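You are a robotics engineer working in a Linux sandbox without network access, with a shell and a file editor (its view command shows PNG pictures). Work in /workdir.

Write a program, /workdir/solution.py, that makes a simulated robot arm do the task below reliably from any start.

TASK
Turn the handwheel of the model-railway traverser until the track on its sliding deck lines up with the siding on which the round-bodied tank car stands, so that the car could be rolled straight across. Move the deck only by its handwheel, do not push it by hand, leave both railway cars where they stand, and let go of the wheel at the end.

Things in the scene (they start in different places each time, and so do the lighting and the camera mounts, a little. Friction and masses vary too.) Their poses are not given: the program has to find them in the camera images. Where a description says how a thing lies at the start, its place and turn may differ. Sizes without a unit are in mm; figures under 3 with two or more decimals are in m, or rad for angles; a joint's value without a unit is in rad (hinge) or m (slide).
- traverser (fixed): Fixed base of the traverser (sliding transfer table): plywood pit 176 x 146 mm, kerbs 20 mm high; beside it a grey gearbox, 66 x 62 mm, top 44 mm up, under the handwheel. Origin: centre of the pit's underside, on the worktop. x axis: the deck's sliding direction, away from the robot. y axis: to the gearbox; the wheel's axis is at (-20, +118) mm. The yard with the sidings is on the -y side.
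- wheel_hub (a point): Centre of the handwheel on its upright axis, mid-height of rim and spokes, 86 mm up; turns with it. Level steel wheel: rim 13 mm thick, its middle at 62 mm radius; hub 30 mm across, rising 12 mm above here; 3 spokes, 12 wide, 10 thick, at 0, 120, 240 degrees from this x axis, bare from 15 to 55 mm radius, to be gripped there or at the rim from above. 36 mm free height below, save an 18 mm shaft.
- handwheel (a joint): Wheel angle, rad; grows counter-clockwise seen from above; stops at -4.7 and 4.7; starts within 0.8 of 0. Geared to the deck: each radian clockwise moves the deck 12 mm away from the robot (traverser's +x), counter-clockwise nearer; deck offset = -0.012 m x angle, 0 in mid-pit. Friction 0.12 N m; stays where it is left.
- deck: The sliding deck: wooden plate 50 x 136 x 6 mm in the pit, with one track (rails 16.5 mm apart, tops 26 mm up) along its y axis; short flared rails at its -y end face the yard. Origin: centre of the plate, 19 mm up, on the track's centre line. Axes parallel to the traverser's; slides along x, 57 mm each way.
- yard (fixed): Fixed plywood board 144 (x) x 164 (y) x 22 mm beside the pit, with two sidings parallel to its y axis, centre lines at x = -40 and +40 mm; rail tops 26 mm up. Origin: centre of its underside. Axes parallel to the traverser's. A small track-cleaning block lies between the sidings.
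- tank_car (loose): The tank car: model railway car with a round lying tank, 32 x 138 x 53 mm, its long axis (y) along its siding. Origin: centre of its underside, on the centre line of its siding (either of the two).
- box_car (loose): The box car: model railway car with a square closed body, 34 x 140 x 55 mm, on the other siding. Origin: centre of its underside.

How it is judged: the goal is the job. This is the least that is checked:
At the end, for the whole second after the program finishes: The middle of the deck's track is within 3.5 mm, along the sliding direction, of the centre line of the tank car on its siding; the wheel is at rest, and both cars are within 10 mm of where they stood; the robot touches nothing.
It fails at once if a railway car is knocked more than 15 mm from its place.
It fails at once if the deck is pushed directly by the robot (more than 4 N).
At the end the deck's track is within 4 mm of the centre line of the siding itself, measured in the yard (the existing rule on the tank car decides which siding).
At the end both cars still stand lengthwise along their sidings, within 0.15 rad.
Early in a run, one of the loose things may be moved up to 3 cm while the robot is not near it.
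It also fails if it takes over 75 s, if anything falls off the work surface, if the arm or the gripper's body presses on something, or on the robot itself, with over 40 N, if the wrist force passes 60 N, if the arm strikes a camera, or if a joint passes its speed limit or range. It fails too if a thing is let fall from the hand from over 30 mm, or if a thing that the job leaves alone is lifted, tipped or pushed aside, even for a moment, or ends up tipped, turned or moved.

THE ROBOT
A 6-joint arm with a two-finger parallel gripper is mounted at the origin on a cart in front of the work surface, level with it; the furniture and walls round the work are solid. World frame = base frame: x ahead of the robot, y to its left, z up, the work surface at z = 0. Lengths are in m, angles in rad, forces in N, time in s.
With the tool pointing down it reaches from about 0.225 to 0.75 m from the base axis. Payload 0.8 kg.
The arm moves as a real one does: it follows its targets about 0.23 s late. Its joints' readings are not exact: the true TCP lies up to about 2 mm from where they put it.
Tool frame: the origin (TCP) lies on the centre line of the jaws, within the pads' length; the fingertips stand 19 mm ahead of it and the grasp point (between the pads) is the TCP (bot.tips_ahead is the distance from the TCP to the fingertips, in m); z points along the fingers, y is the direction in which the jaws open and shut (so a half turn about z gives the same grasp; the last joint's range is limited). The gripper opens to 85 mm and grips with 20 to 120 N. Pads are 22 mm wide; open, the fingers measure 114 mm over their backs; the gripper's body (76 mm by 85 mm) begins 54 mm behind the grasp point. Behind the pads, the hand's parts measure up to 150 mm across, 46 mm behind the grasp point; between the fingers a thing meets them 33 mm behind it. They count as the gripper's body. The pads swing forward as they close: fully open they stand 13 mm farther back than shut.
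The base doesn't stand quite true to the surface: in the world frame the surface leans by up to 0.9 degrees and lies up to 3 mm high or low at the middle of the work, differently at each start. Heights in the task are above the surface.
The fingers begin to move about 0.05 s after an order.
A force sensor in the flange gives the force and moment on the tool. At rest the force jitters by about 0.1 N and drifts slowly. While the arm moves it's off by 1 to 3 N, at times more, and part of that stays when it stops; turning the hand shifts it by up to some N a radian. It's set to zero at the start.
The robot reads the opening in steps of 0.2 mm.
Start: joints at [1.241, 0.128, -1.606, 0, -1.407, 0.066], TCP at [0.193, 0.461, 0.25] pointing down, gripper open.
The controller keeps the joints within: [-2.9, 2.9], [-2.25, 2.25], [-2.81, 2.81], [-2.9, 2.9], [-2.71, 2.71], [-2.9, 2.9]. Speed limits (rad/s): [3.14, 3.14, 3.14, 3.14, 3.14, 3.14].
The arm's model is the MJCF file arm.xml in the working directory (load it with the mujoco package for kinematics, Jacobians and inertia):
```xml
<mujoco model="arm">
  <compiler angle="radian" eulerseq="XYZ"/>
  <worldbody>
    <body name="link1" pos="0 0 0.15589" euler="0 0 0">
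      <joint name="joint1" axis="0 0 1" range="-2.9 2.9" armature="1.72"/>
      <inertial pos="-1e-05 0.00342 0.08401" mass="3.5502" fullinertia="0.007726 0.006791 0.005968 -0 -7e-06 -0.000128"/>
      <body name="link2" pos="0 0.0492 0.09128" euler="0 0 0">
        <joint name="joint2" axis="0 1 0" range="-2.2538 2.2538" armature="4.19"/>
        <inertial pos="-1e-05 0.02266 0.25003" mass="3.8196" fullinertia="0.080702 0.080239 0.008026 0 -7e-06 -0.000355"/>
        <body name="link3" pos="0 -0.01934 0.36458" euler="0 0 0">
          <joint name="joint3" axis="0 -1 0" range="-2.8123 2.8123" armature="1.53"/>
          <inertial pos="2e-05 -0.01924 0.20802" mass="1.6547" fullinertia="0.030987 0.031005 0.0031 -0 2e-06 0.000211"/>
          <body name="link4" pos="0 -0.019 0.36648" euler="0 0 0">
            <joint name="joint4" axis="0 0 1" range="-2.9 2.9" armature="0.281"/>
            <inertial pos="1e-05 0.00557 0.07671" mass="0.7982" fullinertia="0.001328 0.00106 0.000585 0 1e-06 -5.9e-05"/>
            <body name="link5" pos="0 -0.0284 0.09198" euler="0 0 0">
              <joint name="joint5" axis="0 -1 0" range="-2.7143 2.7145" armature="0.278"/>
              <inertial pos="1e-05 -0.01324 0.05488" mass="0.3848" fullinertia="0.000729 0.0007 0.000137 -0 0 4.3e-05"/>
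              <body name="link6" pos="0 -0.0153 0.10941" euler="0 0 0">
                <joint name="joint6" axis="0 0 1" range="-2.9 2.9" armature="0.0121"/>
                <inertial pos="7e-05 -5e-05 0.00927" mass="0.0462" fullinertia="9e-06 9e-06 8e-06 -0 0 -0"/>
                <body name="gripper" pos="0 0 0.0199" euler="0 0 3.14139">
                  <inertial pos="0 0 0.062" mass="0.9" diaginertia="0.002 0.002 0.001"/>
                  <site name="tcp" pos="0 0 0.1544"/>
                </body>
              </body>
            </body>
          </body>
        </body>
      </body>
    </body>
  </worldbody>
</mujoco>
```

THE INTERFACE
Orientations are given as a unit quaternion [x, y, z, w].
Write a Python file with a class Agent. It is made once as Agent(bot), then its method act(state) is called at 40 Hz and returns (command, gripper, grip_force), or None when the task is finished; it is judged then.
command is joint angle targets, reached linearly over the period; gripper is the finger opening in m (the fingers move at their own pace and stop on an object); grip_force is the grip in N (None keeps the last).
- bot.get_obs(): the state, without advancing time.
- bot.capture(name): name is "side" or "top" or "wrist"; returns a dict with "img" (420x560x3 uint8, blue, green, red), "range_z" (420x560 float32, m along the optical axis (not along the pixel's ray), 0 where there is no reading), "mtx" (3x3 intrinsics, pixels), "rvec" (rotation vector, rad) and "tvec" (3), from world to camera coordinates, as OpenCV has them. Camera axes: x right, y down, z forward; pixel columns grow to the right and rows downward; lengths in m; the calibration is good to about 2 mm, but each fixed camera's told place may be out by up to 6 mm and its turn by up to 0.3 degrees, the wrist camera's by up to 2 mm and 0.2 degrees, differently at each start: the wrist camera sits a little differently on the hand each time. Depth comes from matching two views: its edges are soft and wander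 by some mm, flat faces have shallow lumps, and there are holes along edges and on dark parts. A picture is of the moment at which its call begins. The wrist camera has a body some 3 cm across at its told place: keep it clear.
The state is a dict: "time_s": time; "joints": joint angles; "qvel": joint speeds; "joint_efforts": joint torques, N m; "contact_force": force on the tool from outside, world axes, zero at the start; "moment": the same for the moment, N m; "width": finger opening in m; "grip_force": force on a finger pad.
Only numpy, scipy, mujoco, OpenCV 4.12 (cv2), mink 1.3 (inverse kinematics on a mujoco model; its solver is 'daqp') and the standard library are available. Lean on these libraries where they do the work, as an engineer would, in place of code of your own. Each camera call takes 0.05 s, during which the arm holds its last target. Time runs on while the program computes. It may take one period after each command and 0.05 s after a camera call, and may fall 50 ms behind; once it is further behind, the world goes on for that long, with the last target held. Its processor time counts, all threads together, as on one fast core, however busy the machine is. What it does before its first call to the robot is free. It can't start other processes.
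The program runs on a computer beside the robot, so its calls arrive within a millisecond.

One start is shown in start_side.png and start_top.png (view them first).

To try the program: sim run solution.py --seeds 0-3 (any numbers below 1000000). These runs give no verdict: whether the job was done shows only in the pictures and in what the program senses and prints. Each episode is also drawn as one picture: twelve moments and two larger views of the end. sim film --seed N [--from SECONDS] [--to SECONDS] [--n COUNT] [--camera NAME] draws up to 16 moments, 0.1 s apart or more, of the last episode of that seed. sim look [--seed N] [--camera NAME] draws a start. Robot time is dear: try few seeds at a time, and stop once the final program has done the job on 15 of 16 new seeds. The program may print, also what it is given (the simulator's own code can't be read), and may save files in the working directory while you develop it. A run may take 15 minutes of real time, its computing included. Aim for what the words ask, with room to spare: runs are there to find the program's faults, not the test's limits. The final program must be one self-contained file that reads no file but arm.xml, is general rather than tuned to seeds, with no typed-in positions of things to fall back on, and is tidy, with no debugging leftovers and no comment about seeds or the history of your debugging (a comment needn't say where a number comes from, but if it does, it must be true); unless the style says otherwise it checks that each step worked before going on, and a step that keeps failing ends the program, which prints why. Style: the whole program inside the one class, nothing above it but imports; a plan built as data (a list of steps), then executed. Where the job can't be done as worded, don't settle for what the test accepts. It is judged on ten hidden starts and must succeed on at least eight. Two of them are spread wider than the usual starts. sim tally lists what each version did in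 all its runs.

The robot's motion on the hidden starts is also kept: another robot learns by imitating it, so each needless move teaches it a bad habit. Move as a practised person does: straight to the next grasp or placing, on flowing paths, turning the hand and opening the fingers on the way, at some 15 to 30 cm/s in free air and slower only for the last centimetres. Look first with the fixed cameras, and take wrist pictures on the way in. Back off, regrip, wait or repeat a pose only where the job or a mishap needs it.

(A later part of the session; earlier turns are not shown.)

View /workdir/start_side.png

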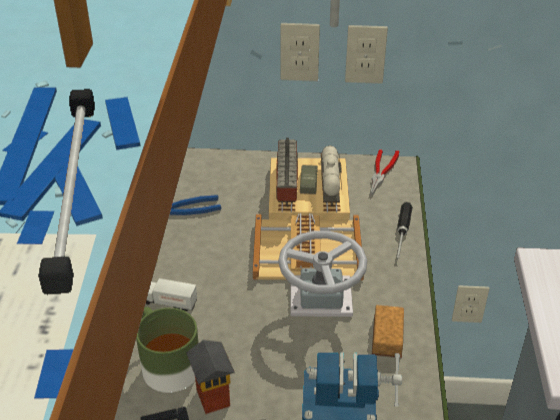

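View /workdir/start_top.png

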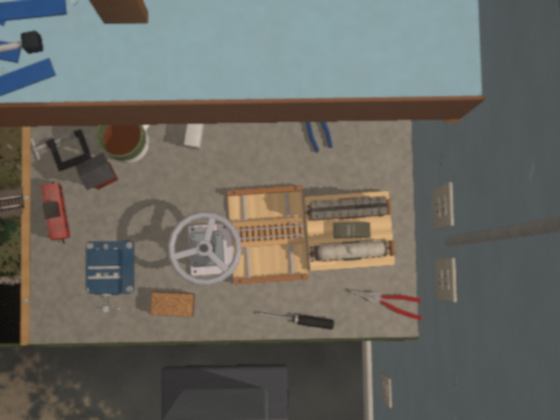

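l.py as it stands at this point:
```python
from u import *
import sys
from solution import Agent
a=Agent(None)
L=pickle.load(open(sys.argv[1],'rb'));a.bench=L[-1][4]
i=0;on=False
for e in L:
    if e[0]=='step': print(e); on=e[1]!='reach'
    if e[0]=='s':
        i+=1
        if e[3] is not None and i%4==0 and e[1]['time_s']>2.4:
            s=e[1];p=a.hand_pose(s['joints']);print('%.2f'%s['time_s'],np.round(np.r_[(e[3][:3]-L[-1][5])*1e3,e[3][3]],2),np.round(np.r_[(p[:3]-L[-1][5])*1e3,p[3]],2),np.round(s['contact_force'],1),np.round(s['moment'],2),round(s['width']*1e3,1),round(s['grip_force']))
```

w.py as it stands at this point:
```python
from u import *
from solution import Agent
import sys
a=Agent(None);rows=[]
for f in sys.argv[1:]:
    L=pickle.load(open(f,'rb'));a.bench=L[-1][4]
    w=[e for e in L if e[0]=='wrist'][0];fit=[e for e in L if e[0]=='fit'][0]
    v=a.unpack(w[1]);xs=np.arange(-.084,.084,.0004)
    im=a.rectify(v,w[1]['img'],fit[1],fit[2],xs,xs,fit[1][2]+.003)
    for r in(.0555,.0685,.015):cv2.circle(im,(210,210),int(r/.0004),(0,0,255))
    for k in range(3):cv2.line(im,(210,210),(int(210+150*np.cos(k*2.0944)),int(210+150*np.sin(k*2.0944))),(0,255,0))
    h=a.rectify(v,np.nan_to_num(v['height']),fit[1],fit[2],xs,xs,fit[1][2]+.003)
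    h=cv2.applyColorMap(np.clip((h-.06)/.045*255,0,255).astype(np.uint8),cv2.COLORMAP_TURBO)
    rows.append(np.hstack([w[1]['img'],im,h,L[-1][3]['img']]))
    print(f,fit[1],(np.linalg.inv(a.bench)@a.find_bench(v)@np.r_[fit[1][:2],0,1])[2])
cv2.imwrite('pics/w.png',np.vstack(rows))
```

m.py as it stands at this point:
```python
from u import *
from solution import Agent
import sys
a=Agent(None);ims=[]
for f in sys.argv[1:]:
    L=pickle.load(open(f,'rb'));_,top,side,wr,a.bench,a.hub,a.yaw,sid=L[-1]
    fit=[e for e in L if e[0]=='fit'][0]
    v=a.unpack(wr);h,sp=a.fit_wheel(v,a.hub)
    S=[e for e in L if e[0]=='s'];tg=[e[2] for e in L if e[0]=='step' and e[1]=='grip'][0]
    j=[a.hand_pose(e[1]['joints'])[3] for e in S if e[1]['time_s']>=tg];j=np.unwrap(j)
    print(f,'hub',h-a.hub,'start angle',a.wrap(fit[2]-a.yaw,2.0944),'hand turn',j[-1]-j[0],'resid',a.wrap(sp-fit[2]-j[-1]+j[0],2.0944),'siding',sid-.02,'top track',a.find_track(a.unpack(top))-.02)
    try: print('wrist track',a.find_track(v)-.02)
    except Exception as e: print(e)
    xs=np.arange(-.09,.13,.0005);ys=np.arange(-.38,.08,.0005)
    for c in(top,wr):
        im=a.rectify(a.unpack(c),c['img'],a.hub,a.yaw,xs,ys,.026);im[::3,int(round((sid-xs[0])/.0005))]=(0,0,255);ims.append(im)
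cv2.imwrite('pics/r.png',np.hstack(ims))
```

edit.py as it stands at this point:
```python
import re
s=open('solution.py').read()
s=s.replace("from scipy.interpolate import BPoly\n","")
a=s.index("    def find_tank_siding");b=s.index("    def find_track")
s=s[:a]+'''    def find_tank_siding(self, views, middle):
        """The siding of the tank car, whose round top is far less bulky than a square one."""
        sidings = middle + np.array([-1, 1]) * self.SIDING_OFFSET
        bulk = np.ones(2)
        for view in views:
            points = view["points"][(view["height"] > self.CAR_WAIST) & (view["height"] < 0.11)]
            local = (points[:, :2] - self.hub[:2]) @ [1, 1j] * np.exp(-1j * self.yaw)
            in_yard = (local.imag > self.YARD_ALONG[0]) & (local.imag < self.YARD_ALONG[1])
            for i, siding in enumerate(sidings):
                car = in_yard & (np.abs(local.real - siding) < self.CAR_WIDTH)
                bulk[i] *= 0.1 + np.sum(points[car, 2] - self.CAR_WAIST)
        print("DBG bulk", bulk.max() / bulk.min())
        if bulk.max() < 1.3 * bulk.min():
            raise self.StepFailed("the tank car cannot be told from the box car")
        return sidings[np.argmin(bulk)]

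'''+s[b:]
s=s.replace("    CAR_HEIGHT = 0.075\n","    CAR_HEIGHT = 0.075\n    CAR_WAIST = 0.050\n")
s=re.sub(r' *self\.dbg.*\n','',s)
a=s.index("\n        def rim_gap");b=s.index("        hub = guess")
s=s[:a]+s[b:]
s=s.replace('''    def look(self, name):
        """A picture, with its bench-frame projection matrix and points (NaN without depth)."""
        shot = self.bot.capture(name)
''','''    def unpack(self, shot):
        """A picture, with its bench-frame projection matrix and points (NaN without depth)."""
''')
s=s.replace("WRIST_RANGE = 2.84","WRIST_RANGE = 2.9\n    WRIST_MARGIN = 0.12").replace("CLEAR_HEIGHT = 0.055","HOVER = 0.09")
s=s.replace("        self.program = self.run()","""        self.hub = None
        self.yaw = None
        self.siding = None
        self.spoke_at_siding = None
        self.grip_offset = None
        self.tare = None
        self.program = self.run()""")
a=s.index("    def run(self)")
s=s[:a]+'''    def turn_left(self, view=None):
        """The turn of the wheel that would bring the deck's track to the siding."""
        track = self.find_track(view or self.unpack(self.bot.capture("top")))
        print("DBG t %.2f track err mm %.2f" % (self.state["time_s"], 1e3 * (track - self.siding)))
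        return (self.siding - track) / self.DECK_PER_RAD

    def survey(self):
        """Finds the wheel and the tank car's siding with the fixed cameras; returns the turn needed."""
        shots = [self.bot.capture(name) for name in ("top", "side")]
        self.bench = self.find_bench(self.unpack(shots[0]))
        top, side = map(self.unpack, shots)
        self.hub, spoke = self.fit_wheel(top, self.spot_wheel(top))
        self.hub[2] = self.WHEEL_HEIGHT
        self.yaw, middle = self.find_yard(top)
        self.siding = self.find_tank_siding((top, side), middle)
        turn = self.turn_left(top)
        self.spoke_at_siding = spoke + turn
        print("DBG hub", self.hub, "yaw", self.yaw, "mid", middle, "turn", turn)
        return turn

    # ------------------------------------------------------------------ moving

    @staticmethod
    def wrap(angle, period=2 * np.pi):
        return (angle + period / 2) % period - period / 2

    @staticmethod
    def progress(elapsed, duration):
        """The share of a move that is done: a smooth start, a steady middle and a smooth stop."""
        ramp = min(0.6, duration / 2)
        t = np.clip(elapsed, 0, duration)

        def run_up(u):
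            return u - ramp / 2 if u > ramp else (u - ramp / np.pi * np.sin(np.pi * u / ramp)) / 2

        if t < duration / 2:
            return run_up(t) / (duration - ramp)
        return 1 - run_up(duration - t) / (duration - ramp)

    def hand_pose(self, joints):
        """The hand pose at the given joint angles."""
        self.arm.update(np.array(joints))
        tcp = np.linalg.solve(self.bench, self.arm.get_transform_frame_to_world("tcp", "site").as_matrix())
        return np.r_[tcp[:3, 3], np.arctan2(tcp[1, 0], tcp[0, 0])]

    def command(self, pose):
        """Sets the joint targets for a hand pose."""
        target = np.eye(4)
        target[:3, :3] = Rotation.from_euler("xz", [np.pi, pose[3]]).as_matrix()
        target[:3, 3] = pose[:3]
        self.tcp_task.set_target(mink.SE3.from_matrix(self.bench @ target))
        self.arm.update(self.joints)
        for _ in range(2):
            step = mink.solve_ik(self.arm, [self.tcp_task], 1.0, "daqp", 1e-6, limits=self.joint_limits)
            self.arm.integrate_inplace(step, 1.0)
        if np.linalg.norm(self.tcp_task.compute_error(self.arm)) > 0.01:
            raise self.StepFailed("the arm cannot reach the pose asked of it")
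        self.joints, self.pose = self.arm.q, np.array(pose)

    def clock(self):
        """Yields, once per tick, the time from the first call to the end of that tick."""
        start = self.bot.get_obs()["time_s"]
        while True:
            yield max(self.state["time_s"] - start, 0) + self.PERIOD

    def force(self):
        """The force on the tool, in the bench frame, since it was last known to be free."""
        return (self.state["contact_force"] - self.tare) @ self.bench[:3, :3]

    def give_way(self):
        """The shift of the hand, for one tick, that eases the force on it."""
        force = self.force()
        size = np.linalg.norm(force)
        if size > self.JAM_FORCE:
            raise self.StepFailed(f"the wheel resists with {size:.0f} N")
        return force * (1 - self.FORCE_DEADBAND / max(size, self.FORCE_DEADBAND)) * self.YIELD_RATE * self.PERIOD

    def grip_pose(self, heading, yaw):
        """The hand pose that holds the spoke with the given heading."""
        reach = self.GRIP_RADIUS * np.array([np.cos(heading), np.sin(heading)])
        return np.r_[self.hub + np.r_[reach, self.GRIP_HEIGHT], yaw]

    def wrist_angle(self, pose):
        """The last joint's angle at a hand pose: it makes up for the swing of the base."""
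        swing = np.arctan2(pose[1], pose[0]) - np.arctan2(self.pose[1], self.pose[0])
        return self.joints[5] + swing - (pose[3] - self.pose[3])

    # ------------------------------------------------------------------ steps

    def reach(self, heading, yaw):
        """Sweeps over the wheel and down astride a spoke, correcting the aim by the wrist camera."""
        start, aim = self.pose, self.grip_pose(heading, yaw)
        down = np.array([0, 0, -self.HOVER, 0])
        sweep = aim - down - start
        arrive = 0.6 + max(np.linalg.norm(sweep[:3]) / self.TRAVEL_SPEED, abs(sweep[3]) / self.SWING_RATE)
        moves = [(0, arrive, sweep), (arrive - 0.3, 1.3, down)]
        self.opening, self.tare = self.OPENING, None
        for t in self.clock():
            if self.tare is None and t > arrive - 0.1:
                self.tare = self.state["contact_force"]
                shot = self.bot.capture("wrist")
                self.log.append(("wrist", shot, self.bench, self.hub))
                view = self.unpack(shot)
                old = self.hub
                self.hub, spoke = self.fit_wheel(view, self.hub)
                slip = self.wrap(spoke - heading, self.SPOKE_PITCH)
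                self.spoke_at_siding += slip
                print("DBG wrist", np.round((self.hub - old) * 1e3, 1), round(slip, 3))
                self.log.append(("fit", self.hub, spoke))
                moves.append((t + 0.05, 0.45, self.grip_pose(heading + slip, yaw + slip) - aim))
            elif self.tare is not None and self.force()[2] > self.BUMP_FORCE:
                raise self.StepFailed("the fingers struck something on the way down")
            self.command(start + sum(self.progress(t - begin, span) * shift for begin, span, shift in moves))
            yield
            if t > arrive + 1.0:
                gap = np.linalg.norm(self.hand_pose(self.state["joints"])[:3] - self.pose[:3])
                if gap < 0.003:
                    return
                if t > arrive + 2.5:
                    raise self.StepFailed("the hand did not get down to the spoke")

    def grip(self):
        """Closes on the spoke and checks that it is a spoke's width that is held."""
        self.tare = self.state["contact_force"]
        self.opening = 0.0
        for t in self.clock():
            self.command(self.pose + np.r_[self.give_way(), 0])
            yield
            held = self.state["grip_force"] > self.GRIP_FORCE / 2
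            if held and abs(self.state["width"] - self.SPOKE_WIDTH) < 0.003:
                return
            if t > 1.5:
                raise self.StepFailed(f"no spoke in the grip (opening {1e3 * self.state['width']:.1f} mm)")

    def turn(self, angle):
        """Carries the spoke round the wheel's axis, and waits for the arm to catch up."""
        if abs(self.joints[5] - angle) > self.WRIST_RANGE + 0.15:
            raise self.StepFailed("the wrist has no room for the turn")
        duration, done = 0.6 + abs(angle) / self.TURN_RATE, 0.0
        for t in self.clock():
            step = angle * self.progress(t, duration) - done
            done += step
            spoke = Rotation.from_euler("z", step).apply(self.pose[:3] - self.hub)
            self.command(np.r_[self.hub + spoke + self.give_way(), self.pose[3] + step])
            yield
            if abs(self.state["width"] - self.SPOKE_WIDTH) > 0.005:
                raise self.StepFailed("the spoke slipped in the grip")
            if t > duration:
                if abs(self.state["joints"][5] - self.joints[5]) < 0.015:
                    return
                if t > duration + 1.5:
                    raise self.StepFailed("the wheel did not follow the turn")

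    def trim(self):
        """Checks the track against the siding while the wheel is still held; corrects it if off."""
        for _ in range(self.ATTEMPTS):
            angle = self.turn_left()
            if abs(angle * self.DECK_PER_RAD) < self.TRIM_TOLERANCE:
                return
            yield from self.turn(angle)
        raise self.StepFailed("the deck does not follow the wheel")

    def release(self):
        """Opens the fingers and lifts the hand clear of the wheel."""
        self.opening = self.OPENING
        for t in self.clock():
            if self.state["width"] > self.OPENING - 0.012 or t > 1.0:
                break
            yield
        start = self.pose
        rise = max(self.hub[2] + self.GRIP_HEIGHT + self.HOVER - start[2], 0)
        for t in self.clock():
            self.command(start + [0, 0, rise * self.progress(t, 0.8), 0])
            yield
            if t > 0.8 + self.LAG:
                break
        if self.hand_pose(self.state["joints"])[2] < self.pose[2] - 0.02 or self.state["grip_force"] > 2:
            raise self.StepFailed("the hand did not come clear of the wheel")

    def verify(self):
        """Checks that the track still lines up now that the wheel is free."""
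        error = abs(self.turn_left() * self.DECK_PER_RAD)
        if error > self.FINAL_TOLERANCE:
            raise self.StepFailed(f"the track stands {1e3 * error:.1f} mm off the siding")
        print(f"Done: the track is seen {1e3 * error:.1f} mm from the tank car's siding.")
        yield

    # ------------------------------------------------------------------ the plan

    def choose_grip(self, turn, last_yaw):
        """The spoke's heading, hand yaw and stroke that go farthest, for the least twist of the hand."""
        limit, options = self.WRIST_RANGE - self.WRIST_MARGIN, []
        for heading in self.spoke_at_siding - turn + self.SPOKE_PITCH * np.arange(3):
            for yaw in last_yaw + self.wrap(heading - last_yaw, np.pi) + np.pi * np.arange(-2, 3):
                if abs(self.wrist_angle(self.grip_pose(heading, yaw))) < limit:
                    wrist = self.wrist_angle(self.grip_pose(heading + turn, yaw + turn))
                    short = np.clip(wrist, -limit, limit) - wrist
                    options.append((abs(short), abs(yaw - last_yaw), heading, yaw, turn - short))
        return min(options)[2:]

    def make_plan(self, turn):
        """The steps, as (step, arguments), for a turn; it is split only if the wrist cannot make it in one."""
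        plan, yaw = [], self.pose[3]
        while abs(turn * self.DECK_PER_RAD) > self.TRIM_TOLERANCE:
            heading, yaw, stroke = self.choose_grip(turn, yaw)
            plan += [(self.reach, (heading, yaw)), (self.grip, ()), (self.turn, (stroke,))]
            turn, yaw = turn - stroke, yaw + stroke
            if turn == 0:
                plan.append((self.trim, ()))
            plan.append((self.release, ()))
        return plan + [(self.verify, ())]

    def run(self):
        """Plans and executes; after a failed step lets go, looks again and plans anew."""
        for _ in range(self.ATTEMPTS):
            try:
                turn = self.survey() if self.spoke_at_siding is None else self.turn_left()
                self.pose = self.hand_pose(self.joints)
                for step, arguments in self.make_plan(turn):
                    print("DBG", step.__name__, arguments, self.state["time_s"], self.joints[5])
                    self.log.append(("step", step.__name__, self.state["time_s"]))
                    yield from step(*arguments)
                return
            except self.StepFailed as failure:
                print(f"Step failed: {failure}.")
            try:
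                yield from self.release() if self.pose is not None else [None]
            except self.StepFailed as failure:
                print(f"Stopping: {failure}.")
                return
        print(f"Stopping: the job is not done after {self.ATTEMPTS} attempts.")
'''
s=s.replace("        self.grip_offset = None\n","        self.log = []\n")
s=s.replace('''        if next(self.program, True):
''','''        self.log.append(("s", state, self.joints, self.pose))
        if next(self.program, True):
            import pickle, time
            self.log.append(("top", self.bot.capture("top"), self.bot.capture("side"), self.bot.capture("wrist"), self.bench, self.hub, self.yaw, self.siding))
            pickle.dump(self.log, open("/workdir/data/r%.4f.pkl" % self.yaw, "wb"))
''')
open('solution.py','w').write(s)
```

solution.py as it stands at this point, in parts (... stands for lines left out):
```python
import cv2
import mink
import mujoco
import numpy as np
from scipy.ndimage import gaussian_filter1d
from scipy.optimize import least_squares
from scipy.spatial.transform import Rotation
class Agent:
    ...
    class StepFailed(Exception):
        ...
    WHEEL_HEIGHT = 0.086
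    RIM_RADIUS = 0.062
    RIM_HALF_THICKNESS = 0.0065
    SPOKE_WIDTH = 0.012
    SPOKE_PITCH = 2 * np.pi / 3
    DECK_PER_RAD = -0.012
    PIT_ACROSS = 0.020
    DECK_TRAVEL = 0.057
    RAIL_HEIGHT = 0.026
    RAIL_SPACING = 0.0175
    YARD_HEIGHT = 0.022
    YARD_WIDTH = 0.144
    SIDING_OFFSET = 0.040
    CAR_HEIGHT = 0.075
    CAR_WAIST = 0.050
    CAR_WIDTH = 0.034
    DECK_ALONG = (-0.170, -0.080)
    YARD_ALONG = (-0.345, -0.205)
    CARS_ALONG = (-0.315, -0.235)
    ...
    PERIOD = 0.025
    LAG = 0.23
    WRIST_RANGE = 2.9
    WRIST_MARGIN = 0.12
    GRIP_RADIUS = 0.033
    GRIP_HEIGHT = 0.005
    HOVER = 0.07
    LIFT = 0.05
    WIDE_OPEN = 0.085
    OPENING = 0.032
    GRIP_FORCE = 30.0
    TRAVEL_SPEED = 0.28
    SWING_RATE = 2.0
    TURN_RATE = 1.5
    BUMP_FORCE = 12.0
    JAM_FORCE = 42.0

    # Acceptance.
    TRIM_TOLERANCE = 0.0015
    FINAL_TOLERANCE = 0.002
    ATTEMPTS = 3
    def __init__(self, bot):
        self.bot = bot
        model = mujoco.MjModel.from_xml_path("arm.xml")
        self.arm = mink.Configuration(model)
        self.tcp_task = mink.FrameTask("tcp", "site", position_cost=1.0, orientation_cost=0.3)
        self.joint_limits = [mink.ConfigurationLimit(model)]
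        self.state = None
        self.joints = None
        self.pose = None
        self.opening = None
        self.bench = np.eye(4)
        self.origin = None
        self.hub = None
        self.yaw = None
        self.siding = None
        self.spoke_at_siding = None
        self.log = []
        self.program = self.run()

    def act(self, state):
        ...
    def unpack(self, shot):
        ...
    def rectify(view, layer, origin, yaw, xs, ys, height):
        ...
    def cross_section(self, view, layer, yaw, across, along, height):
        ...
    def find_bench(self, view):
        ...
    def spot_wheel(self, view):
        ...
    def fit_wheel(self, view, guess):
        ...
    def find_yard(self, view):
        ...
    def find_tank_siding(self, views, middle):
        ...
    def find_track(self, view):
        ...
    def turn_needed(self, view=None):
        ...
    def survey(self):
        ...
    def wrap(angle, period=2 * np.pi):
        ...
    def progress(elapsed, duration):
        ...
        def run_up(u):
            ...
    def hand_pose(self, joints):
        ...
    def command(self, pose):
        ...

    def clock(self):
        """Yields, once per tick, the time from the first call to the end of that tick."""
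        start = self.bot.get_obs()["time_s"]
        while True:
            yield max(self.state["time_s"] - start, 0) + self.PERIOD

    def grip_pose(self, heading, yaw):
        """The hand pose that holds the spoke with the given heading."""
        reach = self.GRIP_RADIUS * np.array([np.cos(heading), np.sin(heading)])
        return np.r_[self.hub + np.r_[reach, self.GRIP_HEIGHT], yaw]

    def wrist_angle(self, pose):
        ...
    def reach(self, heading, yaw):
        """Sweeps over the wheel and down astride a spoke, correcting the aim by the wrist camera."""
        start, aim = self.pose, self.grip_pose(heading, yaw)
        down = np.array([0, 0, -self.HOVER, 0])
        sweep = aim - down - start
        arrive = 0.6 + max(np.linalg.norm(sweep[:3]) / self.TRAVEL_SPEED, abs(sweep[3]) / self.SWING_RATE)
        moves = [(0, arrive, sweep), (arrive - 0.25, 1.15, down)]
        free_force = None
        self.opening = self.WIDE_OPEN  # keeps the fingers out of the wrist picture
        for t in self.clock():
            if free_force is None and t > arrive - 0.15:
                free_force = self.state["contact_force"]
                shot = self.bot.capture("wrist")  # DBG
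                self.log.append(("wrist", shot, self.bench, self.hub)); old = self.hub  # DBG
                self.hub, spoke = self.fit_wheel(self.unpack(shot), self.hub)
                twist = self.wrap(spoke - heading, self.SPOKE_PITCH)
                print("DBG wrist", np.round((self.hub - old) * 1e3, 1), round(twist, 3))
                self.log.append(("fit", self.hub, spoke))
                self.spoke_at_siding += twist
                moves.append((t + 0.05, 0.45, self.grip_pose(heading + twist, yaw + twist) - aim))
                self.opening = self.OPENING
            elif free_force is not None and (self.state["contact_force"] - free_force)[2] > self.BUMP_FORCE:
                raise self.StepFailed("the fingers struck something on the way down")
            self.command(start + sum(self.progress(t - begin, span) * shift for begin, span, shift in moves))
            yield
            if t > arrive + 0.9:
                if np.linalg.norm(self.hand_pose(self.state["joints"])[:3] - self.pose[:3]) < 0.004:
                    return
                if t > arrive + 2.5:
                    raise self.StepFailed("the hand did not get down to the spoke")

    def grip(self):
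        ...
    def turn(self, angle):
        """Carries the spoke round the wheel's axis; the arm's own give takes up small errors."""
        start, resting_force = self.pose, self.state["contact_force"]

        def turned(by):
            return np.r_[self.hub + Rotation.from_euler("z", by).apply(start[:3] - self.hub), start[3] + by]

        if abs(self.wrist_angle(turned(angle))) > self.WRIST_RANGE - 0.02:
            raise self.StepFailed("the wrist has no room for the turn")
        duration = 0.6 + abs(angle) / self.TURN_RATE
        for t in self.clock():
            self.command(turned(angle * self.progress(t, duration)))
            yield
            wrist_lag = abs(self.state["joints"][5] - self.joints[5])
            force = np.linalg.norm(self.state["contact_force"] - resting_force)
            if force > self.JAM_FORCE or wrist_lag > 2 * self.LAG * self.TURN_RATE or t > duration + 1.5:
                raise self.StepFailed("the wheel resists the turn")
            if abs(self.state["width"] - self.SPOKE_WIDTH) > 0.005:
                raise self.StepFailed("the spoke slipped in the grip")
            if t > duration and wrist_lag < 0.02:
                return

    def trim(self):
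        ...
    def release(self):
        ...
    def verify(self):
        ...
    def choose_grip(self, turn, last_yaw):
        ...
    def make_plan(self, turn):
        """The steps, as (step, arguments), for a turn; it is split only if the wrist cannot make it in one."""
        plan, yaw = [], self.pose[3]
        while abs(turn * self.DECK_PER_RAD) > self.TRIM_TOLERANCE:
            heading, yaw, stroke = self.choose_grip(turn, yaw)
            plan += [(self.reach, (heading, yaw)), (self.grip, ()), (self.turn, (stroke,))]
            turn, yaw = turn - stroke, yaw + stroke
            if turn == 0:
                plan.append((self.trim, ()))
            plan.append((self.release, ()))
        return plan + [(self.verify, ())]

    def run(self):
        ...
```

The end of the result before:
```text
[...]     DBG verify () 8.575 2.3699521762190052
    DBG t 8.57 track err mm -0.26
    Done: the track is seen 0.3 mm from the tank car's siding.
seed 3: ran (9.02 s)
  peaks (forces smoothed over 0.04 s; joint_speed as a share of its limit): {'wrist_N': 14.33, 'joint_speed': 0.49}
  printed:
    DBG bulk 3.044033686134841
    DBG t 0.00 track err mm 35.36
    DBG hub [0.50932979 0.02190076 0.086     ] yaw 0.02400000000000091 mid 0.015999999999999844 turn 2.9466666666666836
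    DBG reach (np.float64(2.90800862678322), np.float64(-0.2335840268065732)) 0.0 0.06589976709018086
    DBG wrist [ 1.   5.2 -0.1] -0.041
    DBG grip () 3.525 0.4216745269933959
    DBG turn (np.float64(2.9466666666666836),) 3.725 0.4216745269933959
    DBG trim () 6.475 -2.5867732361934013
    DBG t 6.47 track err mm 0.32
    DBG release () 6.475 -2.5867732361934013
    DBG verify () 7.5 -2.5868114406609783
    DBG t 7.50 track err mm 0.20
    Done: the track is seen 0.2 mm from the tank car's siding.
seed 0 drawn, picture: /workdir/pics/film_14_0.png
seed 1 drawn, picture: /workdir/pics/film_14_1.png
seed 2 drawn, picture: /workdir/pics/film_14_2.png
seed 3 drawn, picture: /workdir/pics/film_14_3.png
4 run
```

```bash
cd /workdir; sed -i 's/a.yaw,sid=L/a.yaw,sid,a.origin=L/; s/a.rectify(a.unpack(c),c\[.img.\],a.hub/a.rectify(a.unpack(c),c["img"],a.origin if c is top else a.hub/' m.py; python3 l.py data/r0.0690.pkl; python3 w.py data/r*; python3 m.py data/r*
```

View /workdir/pics/w.png

View /workdir/pics/r.png

```text
('step', 'reach', 0.0)
2.48 [  3.09 -10.75  84.68   1.85] [-22.49  36.67  92.35   1.79] [-0.7  0.9 -0.4] [-0.03 -0.    0.02] 85.0 0
2.58 [ 10.06 -23.33  82.71   1.87] [-10.7   14.88  88.94   1.81] [0.3 1.5 1.4] [-0.05 -0.02  0.02] 85.0 0
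2.67 [ 13.68 -29.86  81.45   1.88] [-1.13 -3.29 86.02  1.84] [-0.4  1.5 -0.7] [-0.05 -0.01  0.03] 85.0 0
2.83 [ 14.7  -31.92  77.21   1.88] [  7.89 -20.97  82.91   1.86] [-0.9  1.2 -0.8] [-0.05 -0.01  0.03] 79.4 0
2.92 [ 13.48 -31.79  69.31   1.88] [ 11.19 -26.69  80.6    1.87] [-0.1  2.2 -0.1] [-0.04 -0.    0.03] 65.8 0
3.02 [ 11.47 -31.56  57.23   1.88] [ 13.1  -29.34  76.41   1.87] [0.5 1.  0.2] [-0.03 -0.    0.02] 51.2 0
3.12 [ 10.25 -31.43  44.09   1.88] [ 13.31 -30.41  68.77   1.88] [0.3 1.4 0.4] [-0.02 -0.01  0.02] 35.6 0
3.23 [ 10.12 -31.41  31.84   1.88] [ 11.95 -30.76  57.67   1.88] [0.4 0.9 0.3] [-0.03  0.01  0.03] 32.0 0
3.33 [ 10.12 -31.41  20.94   1.88] [ 10.98 -30.96  45.66   1.88] [0.7 0.9 0.5] [-0.02 -0.    0.03] 32.0 0
3.42 [ 10.12 -31.41  12.62   1.88] [ 10.55 -31.11  34.06   1.88] [-0.1  1.   0.4] [-0.02 -0.    0.01] 32.0 0
3.52 [ 10.12 -31.41   7.53   1.88] [ 10.3  -31.23  23.81   1.88] [0.8 1.5 0.5] [-0.02 -0.    0.02] 32.0 0
3.62 [ 10.12 -31.41   5.37   1.88] [ 10.14 -31.31  15.83   1.88] [ 0.1  0.7 -0. ] [-0.01 -0.    0.01] 32.0 0
3.73 [ 10.12 -31.41   5.     1.88] [ 10.1  -31.37  10.57   1.88] [-0.3  1.2  0.5] [-0.01 -0.    0.02] 32.0 0
('step', 'grip', 3.775)
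3.83 [ 10.12 -31.41   5.     1.88] [ 10.15 -31.4    7.74   1.88] [0.1 1.7 0.5] [-0.02 -0.01  0.02] 32.0 0
3.92 [ 10.12 -31.41   5.     1.88] [ 10.24 -31.42   6.43   1.88] [0.3 1.7 0.8] [-0.02 -0.01  0.02] 18.7 0
('step', 'turn', 3.975)
4.03 [ 10.1  -31.41   5.     1.88] [  9.73 -31.67   6.13   1.88] [-4.   1.  10.1] [-0.09  0.83  0.27] 11.3 30
4.12 [  9.77 -31.52   5.     1.87] [  9.73 -31.68   6.13   1.88] [-4.   0.9 10.2] [-0.07  0.81  0.27] 11.3 30
4.22 [  8.56 -31.87   5.     1.83] [  9.69 -31.69   6.12   1.88] [-5.2  1.2 11.2] [-0.11  1.04  0.33] 11.3 31
4.33 [  6.15 -32.42   5.     1.76] [  9.21 -31.86   6.1    1.86] [-5.8  0.6 13.1] [-0.14  1.27  0.38] 11.3 31
4.42 [  2.49 -32.91   5.     1.65] [  7.82 -32.28   6.11   1.82] [-6.5  0.3 12.6] [-0.21  1.1   0.36] 11.3 31
4.53 [ -2.1  -32.93   5.     1.51] [  5.49 -32.85   6.12   1.74] [-6.5 -0.4 13.2] [-0.3   1.12  0.36] 11.3 31
4.62 [ -6.99 -32.25   5.     1.36] [  2.15 -33.36   6.14   1.64] [-5.6 -2.2 12.9] [-0.41  1.11  0.36] 11.3 31
4.72 [-11.73 -30.85   5.     1.21] [ -1.97 -33.5    6.16   1.52] [-4.6 -2.6 12.6] [-0.54  1.11  0.34] 11.3 31
4.83 [-16.21 -28.75   5.     1.06] [ -6.5  -33.11   6.18   1.38] [-5.2  0.8 11.9] [-0.04  1.1   0.33] 11.3 31
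4.92 [-20.32 -26.     5.     0.91] [-11.11 -31.98   6.2    1.23] [-6.8 -2.  12.5] [-0.19  1.17  0.32] 11.3 31
5.03 [-23.98 -22.67   5.     0.76] [-15.62 -30.16   6.22   1.08] [-6.8 -2.9 12.6] [-0.28  1.28  0.31] 11.3 31
5.12 [-27.1  -18.84   5.     0.61] [-19.85 -27.66   6.24   0.94] [-7.4 -4.4 13.7] [-0.35  1.4   0.3 ] 11.3 31
5.22 [-29.61 -14.57   5.     0.46] [-23.68 -24.54   6.25   0.79] [-8.3 -3.7 14.3] [-0.37  1.52  0.28] 11.3 31
5.33 [-31.45  -9.99   5.     0.31] [-27.01 -20.87   6.27   0.64] [-9.2 -3.7 15.7] [-0.36  1.66  0.24] 11.3 31
5.42 [-32.59  -5.17   5.     0.16] [-29.76 -16.74   6.28   0.49] [-11.2  -3.   16.9] [-0.31  1.79  0.22] 11.3 31
5.53 [-33.    -0.25   5.     0.01] [-31.85 -12.23   6.29   0.34] [-13.7  -3.6  17.7] [-0.23  1.92  0.19] 11.3 31
5.62 [-32.67   4.69   5.    -0.14] [-33.24  -7.47   6.3    0.19] [-13.6  -3.1  19.3] [-0.14  2.09  0.16] 11.3 31
5.72 [-31.6    9.52   5.    -0.29] [-33.9   -2.56   6.29   0.04] [-14.7  -3.   21.2] [0.01 2.36 0.13] 11.3 31
5.83 [-29.82  14.13   5.    -0.44] [-33.82   2.42   6.29  -0.11] [-15.9  -1.9  21.7] [0.11 2.37 0.08] 11.3 32
5.92 [-27.37  18.43   5.    -0.59] [-33.02   7.32   6.32  -0.26] [-14.2  -3.1  18.8] [0.14 1.85 0.05] 11.3 31
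6.03 [-24.31  22.31   5.    -0.74] [-31.44  12.06   6.3   -0.41] [-15.5  -0.5  20.4] [ 0.25  2.16 -0.  ] 11.3 31
6.12 [-20.7   25.7    5.    -0.89] [-29.17  16.5    6.3   -0.57] [-15.8  -0.4  19.9] [ 0.32  2.17 -0.05] 11.3 31
6.22 [-16.63  28.5    5.    -1.04] [-26.27  20.53   6.29  -0.72] [-16.3   0.4  19.3] [ 0.4   2.14 -0.09] 11.3 31
6.33 [-12.19  30.67   5.    -1.19] [-22.8   24.08   6.28  -0.87] [-16.4   1.4  18.7] [ 0.45  2.09 -0.12] 11.3 31
6.42 [-7.47 32.14  5.   -1.34] [-18.83  27.05   6.26  -1.02] [-15.9   1.   18.1] [ 0.49  2.03 -0.15] 11.3 31
6.53 [-2.58 32.9   5.   -1.49] [-14.47  29.39   6.25  -1.17] [-15.    1.3  17.1] [ 0.52  1.96 -0.17] 11.3 31
6.62 [ 2.37 32.92  5.   -1.64] [-9.83 31.04  6.23 -1.32] [-16.1   1.6  17.4] [ 0.54  1.89 -0.18] 11.3 31
6.72 [ 7.26 32.19  5.   -1.79] [-4.99 31.97  6.21 -1.47] [-14.5   4.5  16.3] [ 0.54  1.82 -0.2 ] 11.3 31
6.83 [11.97 30.75  5.   -1.94] [-0.1  32.2   6.19 -1.62] [-13.7   0.5  16.8] [-0.02  1.73 -0.19] 11.3 31
6.92 [16.09 28.81  5.   -2.08] [ 4.73 31.67  6.17 -1.76] [-14.1   0.5  17.2] [-0.03  1.67 -0.16] 11.3 31
7.03 [19.16 26.87  5.   -2.19] [ 9.29 30.48  6.15 -1.91] [-14.    2.1  15.3] [-0.04  1.65 -0.14] 11.3 31
7.12 [21.06 25.4   5.   -2.26] [13.21 28.86  6.13 -2.04] [-13.1   1.5  15.9] [-0.06  1.65 -0.13] 11.3 31
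7.22 [21.97 24.63  5.   -2.3 ] [16.22 27.19  6.11 -2.14] [-14.3   1.4  15.5] [-0.09  1.68 -0.11] 11.3 31
7.33 [22.21 24.41  5.   -2.31] [18.24 25.81  6.09 -2.22] [-15.1   1.7  15.6] [-0.12  1.7  -0.1 ] 11.3 31
7.42 [22.21 24.4   5.   -2.31] [19.42 24.9   6.09 -2.26] [-14.7   0.6  15.5] [-0.15  1.72 -0.08] 11.3 31
7.53 [22.21 24.4   5.   -2.31] [20.02 24.4   6.09 -2.29] [-14.    1.3  16.2] [-0.17  1.71 -0.08] 11.3 31
('step', 'trim', 7.55)
('step', 'release', 7.55)
7.67 [22.21 24.4   5.   -2.31] [20.67 24.21  5.83 -2.3 ] [-4.9  3.1 -0.3] [0.01 0.04 0.02] 13.7 0
7.78 [22.21 24.4   5.19 -2.31] [21.92 24.25  4.77 -2.31] [-4.4  3.4 -0.4] [-0.03 -0.02  0.02] 28.4 0
7.88 [22.21 24.4   9.54 -2.31] [21.82 24.24  4.54 -2.31] [-4.4  2.6 -0.1] [-0.03 -0.03  0.02] 32.0 0
7.97 [22.21 24.4  21.85 -2.31] [21.56 24.24  5.7  -2.31] [-4.2  2.6 -0.2] [-0.03 -0.03  0.02] 32.0 0
8.07 [22.21 24.4  38.15 -2.31] [21.45 24.31 11.64 -2.31] [-4.6  3.   0.3] [-0.03 -0.03  0.02] 32.0 0
8.18 [22.21 24.4  50.46 -2.31] [21.95 24.48 23.06 -2.31] [-4.1  2.4 -0.5] [-0.04 -0.04  0.01] 32.0 0
8.28 [22.21 24.4  54.81 -2.31] [22.67 24.65 36.1  -2.31] [-4.2  2.6  0.1] [-0.03 -0.03  0.02] 32.0 0
8.38 [22.21 24.4  55.   -2.31] [23.   24.67 45.88 -2.31] [-4.2  2.8 -0.1] [-0.03 -0.04  0.01] 32.0 0
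8.47 [22.21 24.4  55.   -2.31] [22.74 24.68 50.81 -2.31] [-3.2  2.2  0.3] [-0.03 -0.03  0.02] 32.0 0
8.57 [22.21 24.4  55.   -2.31] [22.32 24.66 52.82 -2.31] [-3.9  2.5 -1. ] [-0.04 -0.04  0.02] 32.0 0
('step', 'verify', 8.575)
data/r-0.1490.pkl [0.5442 0.0431 0.0824] -0.0025982309474773214
data/r0.0240.pkl [0.5103 0.0271 0.0859] 0.0017612888807056605
data/r0.0690.pkl [ 0.4662 -0.0221  0.0796] -0.005372547585644856
data/r0.1380.pkl [0.4688 0.0306 0.0879] 0.002913770964267426
data/r-0.1490.pkl hub [-0.0022 -0.0011  0.0006] start angle -0.6026574598541792 hand turn -3.021406168709271 resid 0.022392852112530948 siding 0.0424999999999998 top track 0.0422400000000001
wrist track 0.03624000000000009
data/r0.0240.pkl hub [0.0007 0.002  0.0002] start angle 0.7484093568892451 hand turn 2.9466794009759987 resid -0.00962624138403334 siding -0.04400000000000016 top track -0.04379999999999999
wrist track -0.04379999999999999
data/r0.0690.pkl hub [-0.0016  0.0015 -0.0001] start angle 0.766232184434338 hand turn -4.191317568294041 resid 0.007668932821286001 siding 0.03949999999999983 top track 0.039240000000000094
wrist track 0.030720000000000084
data/r0.1380.pkl hub [ 0.0013 -0.0013  0.0001] start angle -0.36884834983021086 hand turn 3.935014934025289 resid -0.014247395319959777 siding -0.043500000000000164 top track -0.04319999999999999
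wrist track -0.040199999999999986
```

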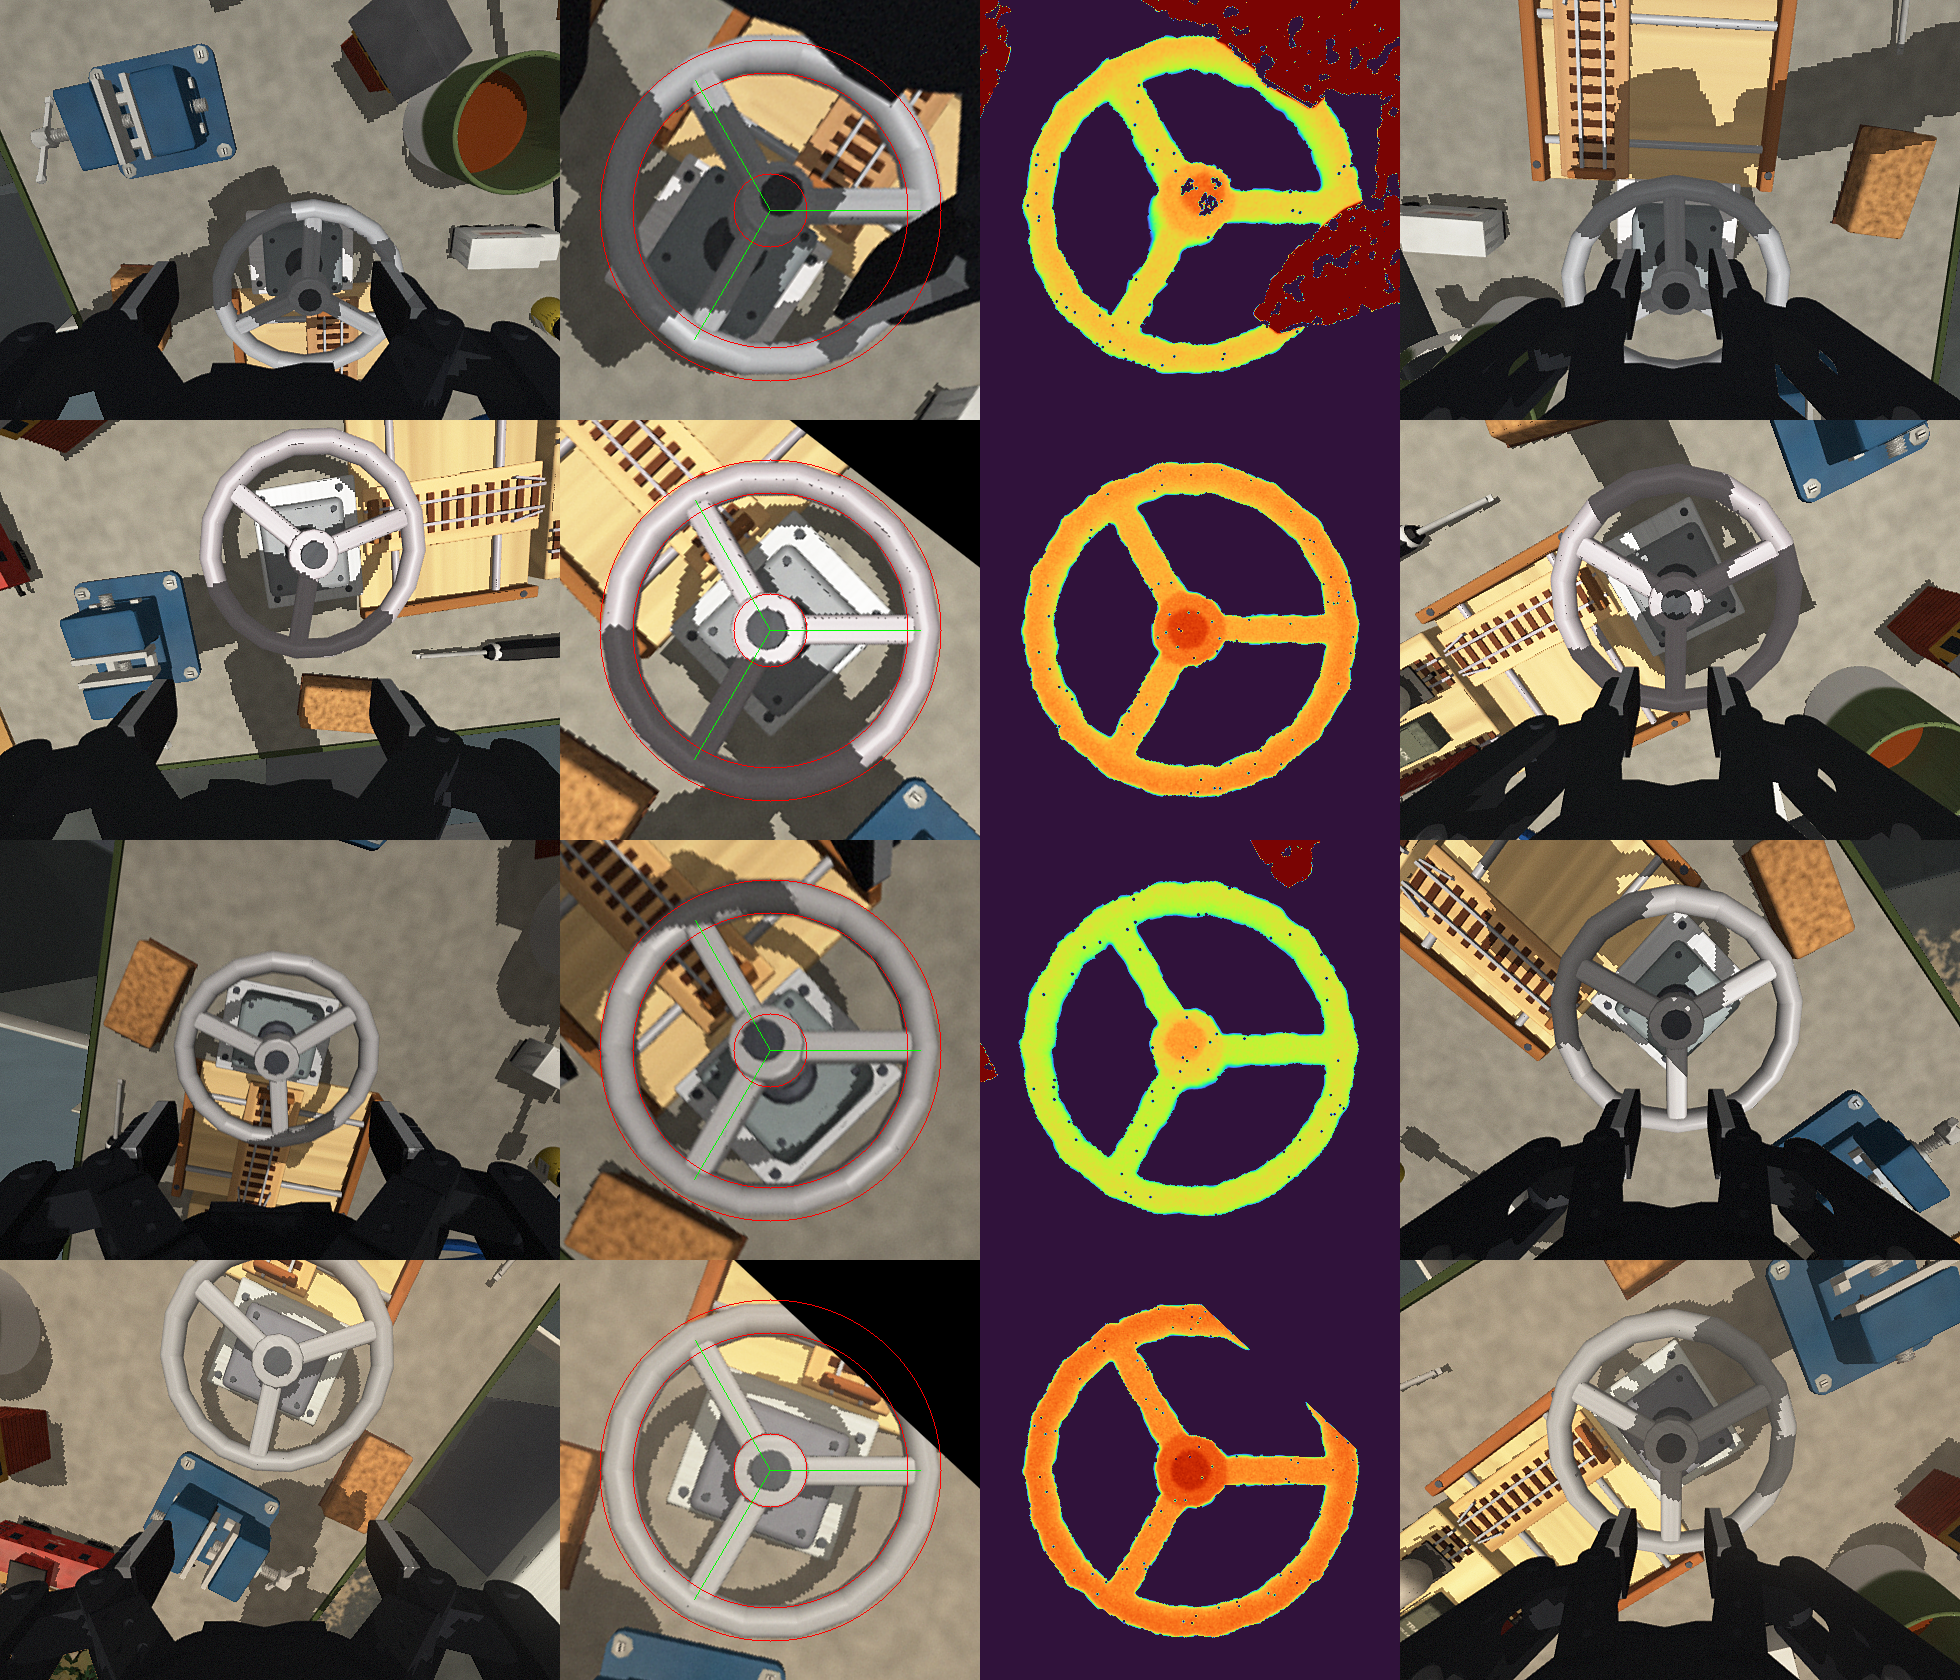

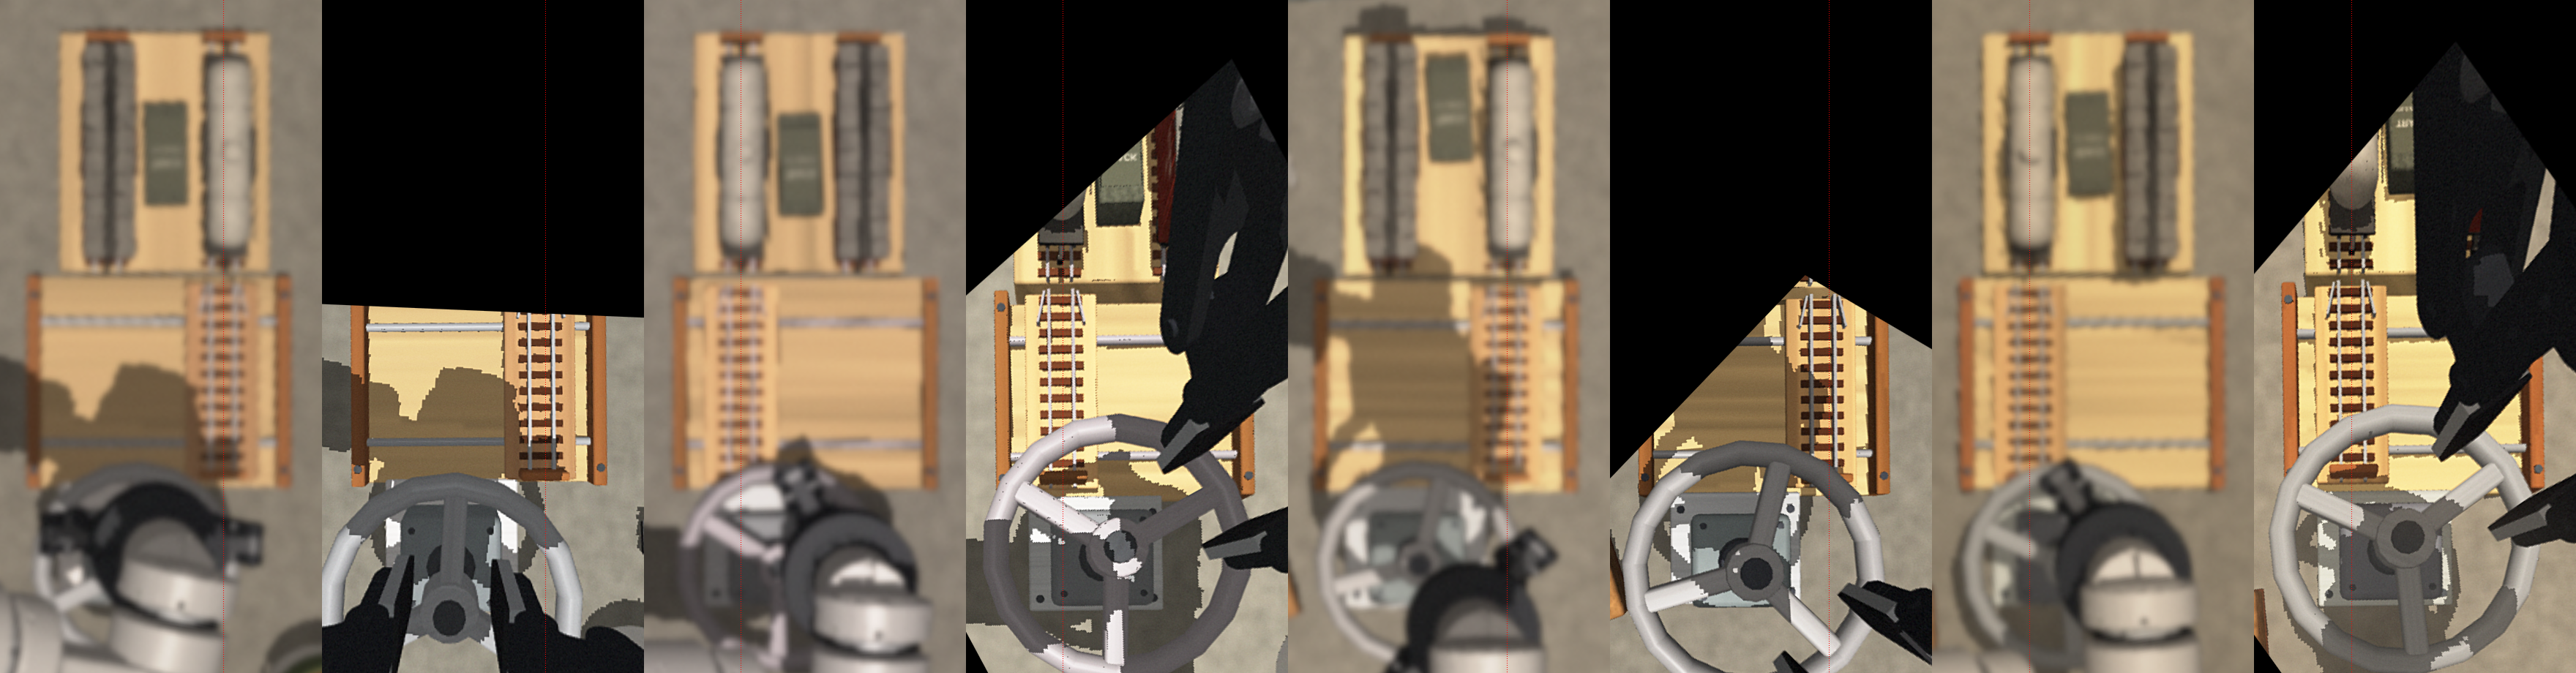

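```bash
cd /workdir; cat > edit3.py <<'E'
import re
s=open('solution.py').read()
def R(a,b):
    global s
    assert s.count(a)==1,a
    s=s.replace(a,b)
s=''.join(l for l in s.splitlines(True) if 'DBG' not in l and 'self.log' not in l and 'pickle' not in l)
R("self.unpack(shot), self.hub)",'self.unpack(self.bot.capture("wrist")), self.hub)')
R("    BUMP_FORCE","    YIELD_RATE = 0.0003  # m/s per N\n    BUMP_FORCE")
R("        self.program = self","        self.free_force = None\n        self.program = self")
R("        free_force = None\n","        corrected = False\n")
R('''            if free_force is None and t > arrive - 0.15:
                free_force = self.state["contact_force"]
''','''            if not corrected and t > arrive - 0.15:
                corrected, self.free_force = True, self.state["contact_force"]
''')
R('''elif free_force is not None and (self.state["contact_force"] - free_force)[2] >''','''elif corrected and self.force()[2] >''')
R('''    def grip_pose(''','''    def force(self):
        """The force on the tool, less the sensor's reading in free air just above the wheel."""
        return self.state["contact_force"] - self.free_force

    def grip_pose(''')
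R('''        """Carries the spoke round the wheel's axis; the arm's own give takes up small errors."""
        start, resting_force = self.pose, self.state["contact_force"]
''','''        """Carries the spoke round the wheel's axis without bearing down on it.

        Only the height yields to force: the sideways readings drift as the hand turns,
        and the arm's own give takes up the small sideways errors.
        """
        start, rise = self.pose, 0.0
''')
R('''            self.command(turned(angle * self.progress(t, duration)))
''','''            rise = np.clip(rise + self.force()[2] * self.YIELD_RATE * self.PERIOD, -0.003, 0.003)
            self.command(turned(angle * self.progress(t, duration)) + [0, 0, rise, 0])
''')
R('''            force = np.linalg.norm(self.state["contact_force"] - resting_force)
            if force > self.JAM_FORCE or wrist_lag > 2 * self.LAG * self.TURN_RATE or t > duration + 1.5:
''','''            stalled = wrist_lag > 2 * self.LAG * self.TURN_RATE or t > duration + 1.5
            if stalled or np.linalg.norm(self.force()) > self.JAM_FORCE:
''')
R("if turn == 0:","if abs(turn * self.DECK_PER_RAD) <= self.TRIM_TOLERANCE:")
open('solution.py','w').write(s)
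E
python3 edit3.py
cat solution.py > f1.py; cat >> f1.py <<'E'

Base=Agent
class Agent(Base):
    WRIST_MARGIN=1.6
    def make_plan(s,t):
        p=super().make_plan(t);print([(a.__name__,np.round(b,2).tolist()) for a,b in p]);return p
E
cat solution.py > f2.py; cat >> f2.py <<'E'

Base=Agent
class Agent(Base):
    n=0
    def fit_wheel(s,v,g):
        h,a=super().fit_wheel(v,g);s.n+=1
        if s.n==2: a+=0.55
        return h,a
E
sim run f1.py --seeds 2; sim run f2.py --seeds 3; sim run solution.py --seeds 2
```

```text
seed 2: ran (14.35 s)
  peaks (forces smoothed over 0.04 s; joint_speed as a share of its limit): {'wrist_N': 11.54, 'joint_speed': 0.58}
  printed:
    [('reach', [0.83, 0.83]), ('grip', []), ('turn', [-2.1]), ('release', []), ('reach', [0.83, 0.83]), ('grip', []), ('turn', [-2.09]), ('trim', []), ('release', []), ('verify', [])]
    Done: the track is seen 0.7 mm from the tank car's siding.
seed 2 drawn, picture: /workdir/pics/film_15_2.png
1 run
seed 3: ran (11.6 s)
  peaks (forces smoothed over 0.04 s; joint_speed as a share of its limit): {'wrist_N': 45.75, 'joint_speed': 0.48}
  printed:
    Step failed: the fingers struck something on the way down.
    Done: the track is seen 0.2 mm from the tank car's siding.
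seed 3 drawn, picture: /workdir/pics/film_16_3.png
1 run
seed 2: ran (9.95 s)
  peaks (forces smoothed over 0.04 s; joint_speed as a share of its limit): {'wrist_N': 12.02, 'joint_speed': 0.5}
  printed:
    Done: the track is seen 0.7 mm from the tank car's siding.
seed 2 drawn, picture: /workdir/pics/film_17_2.png
1 run
```

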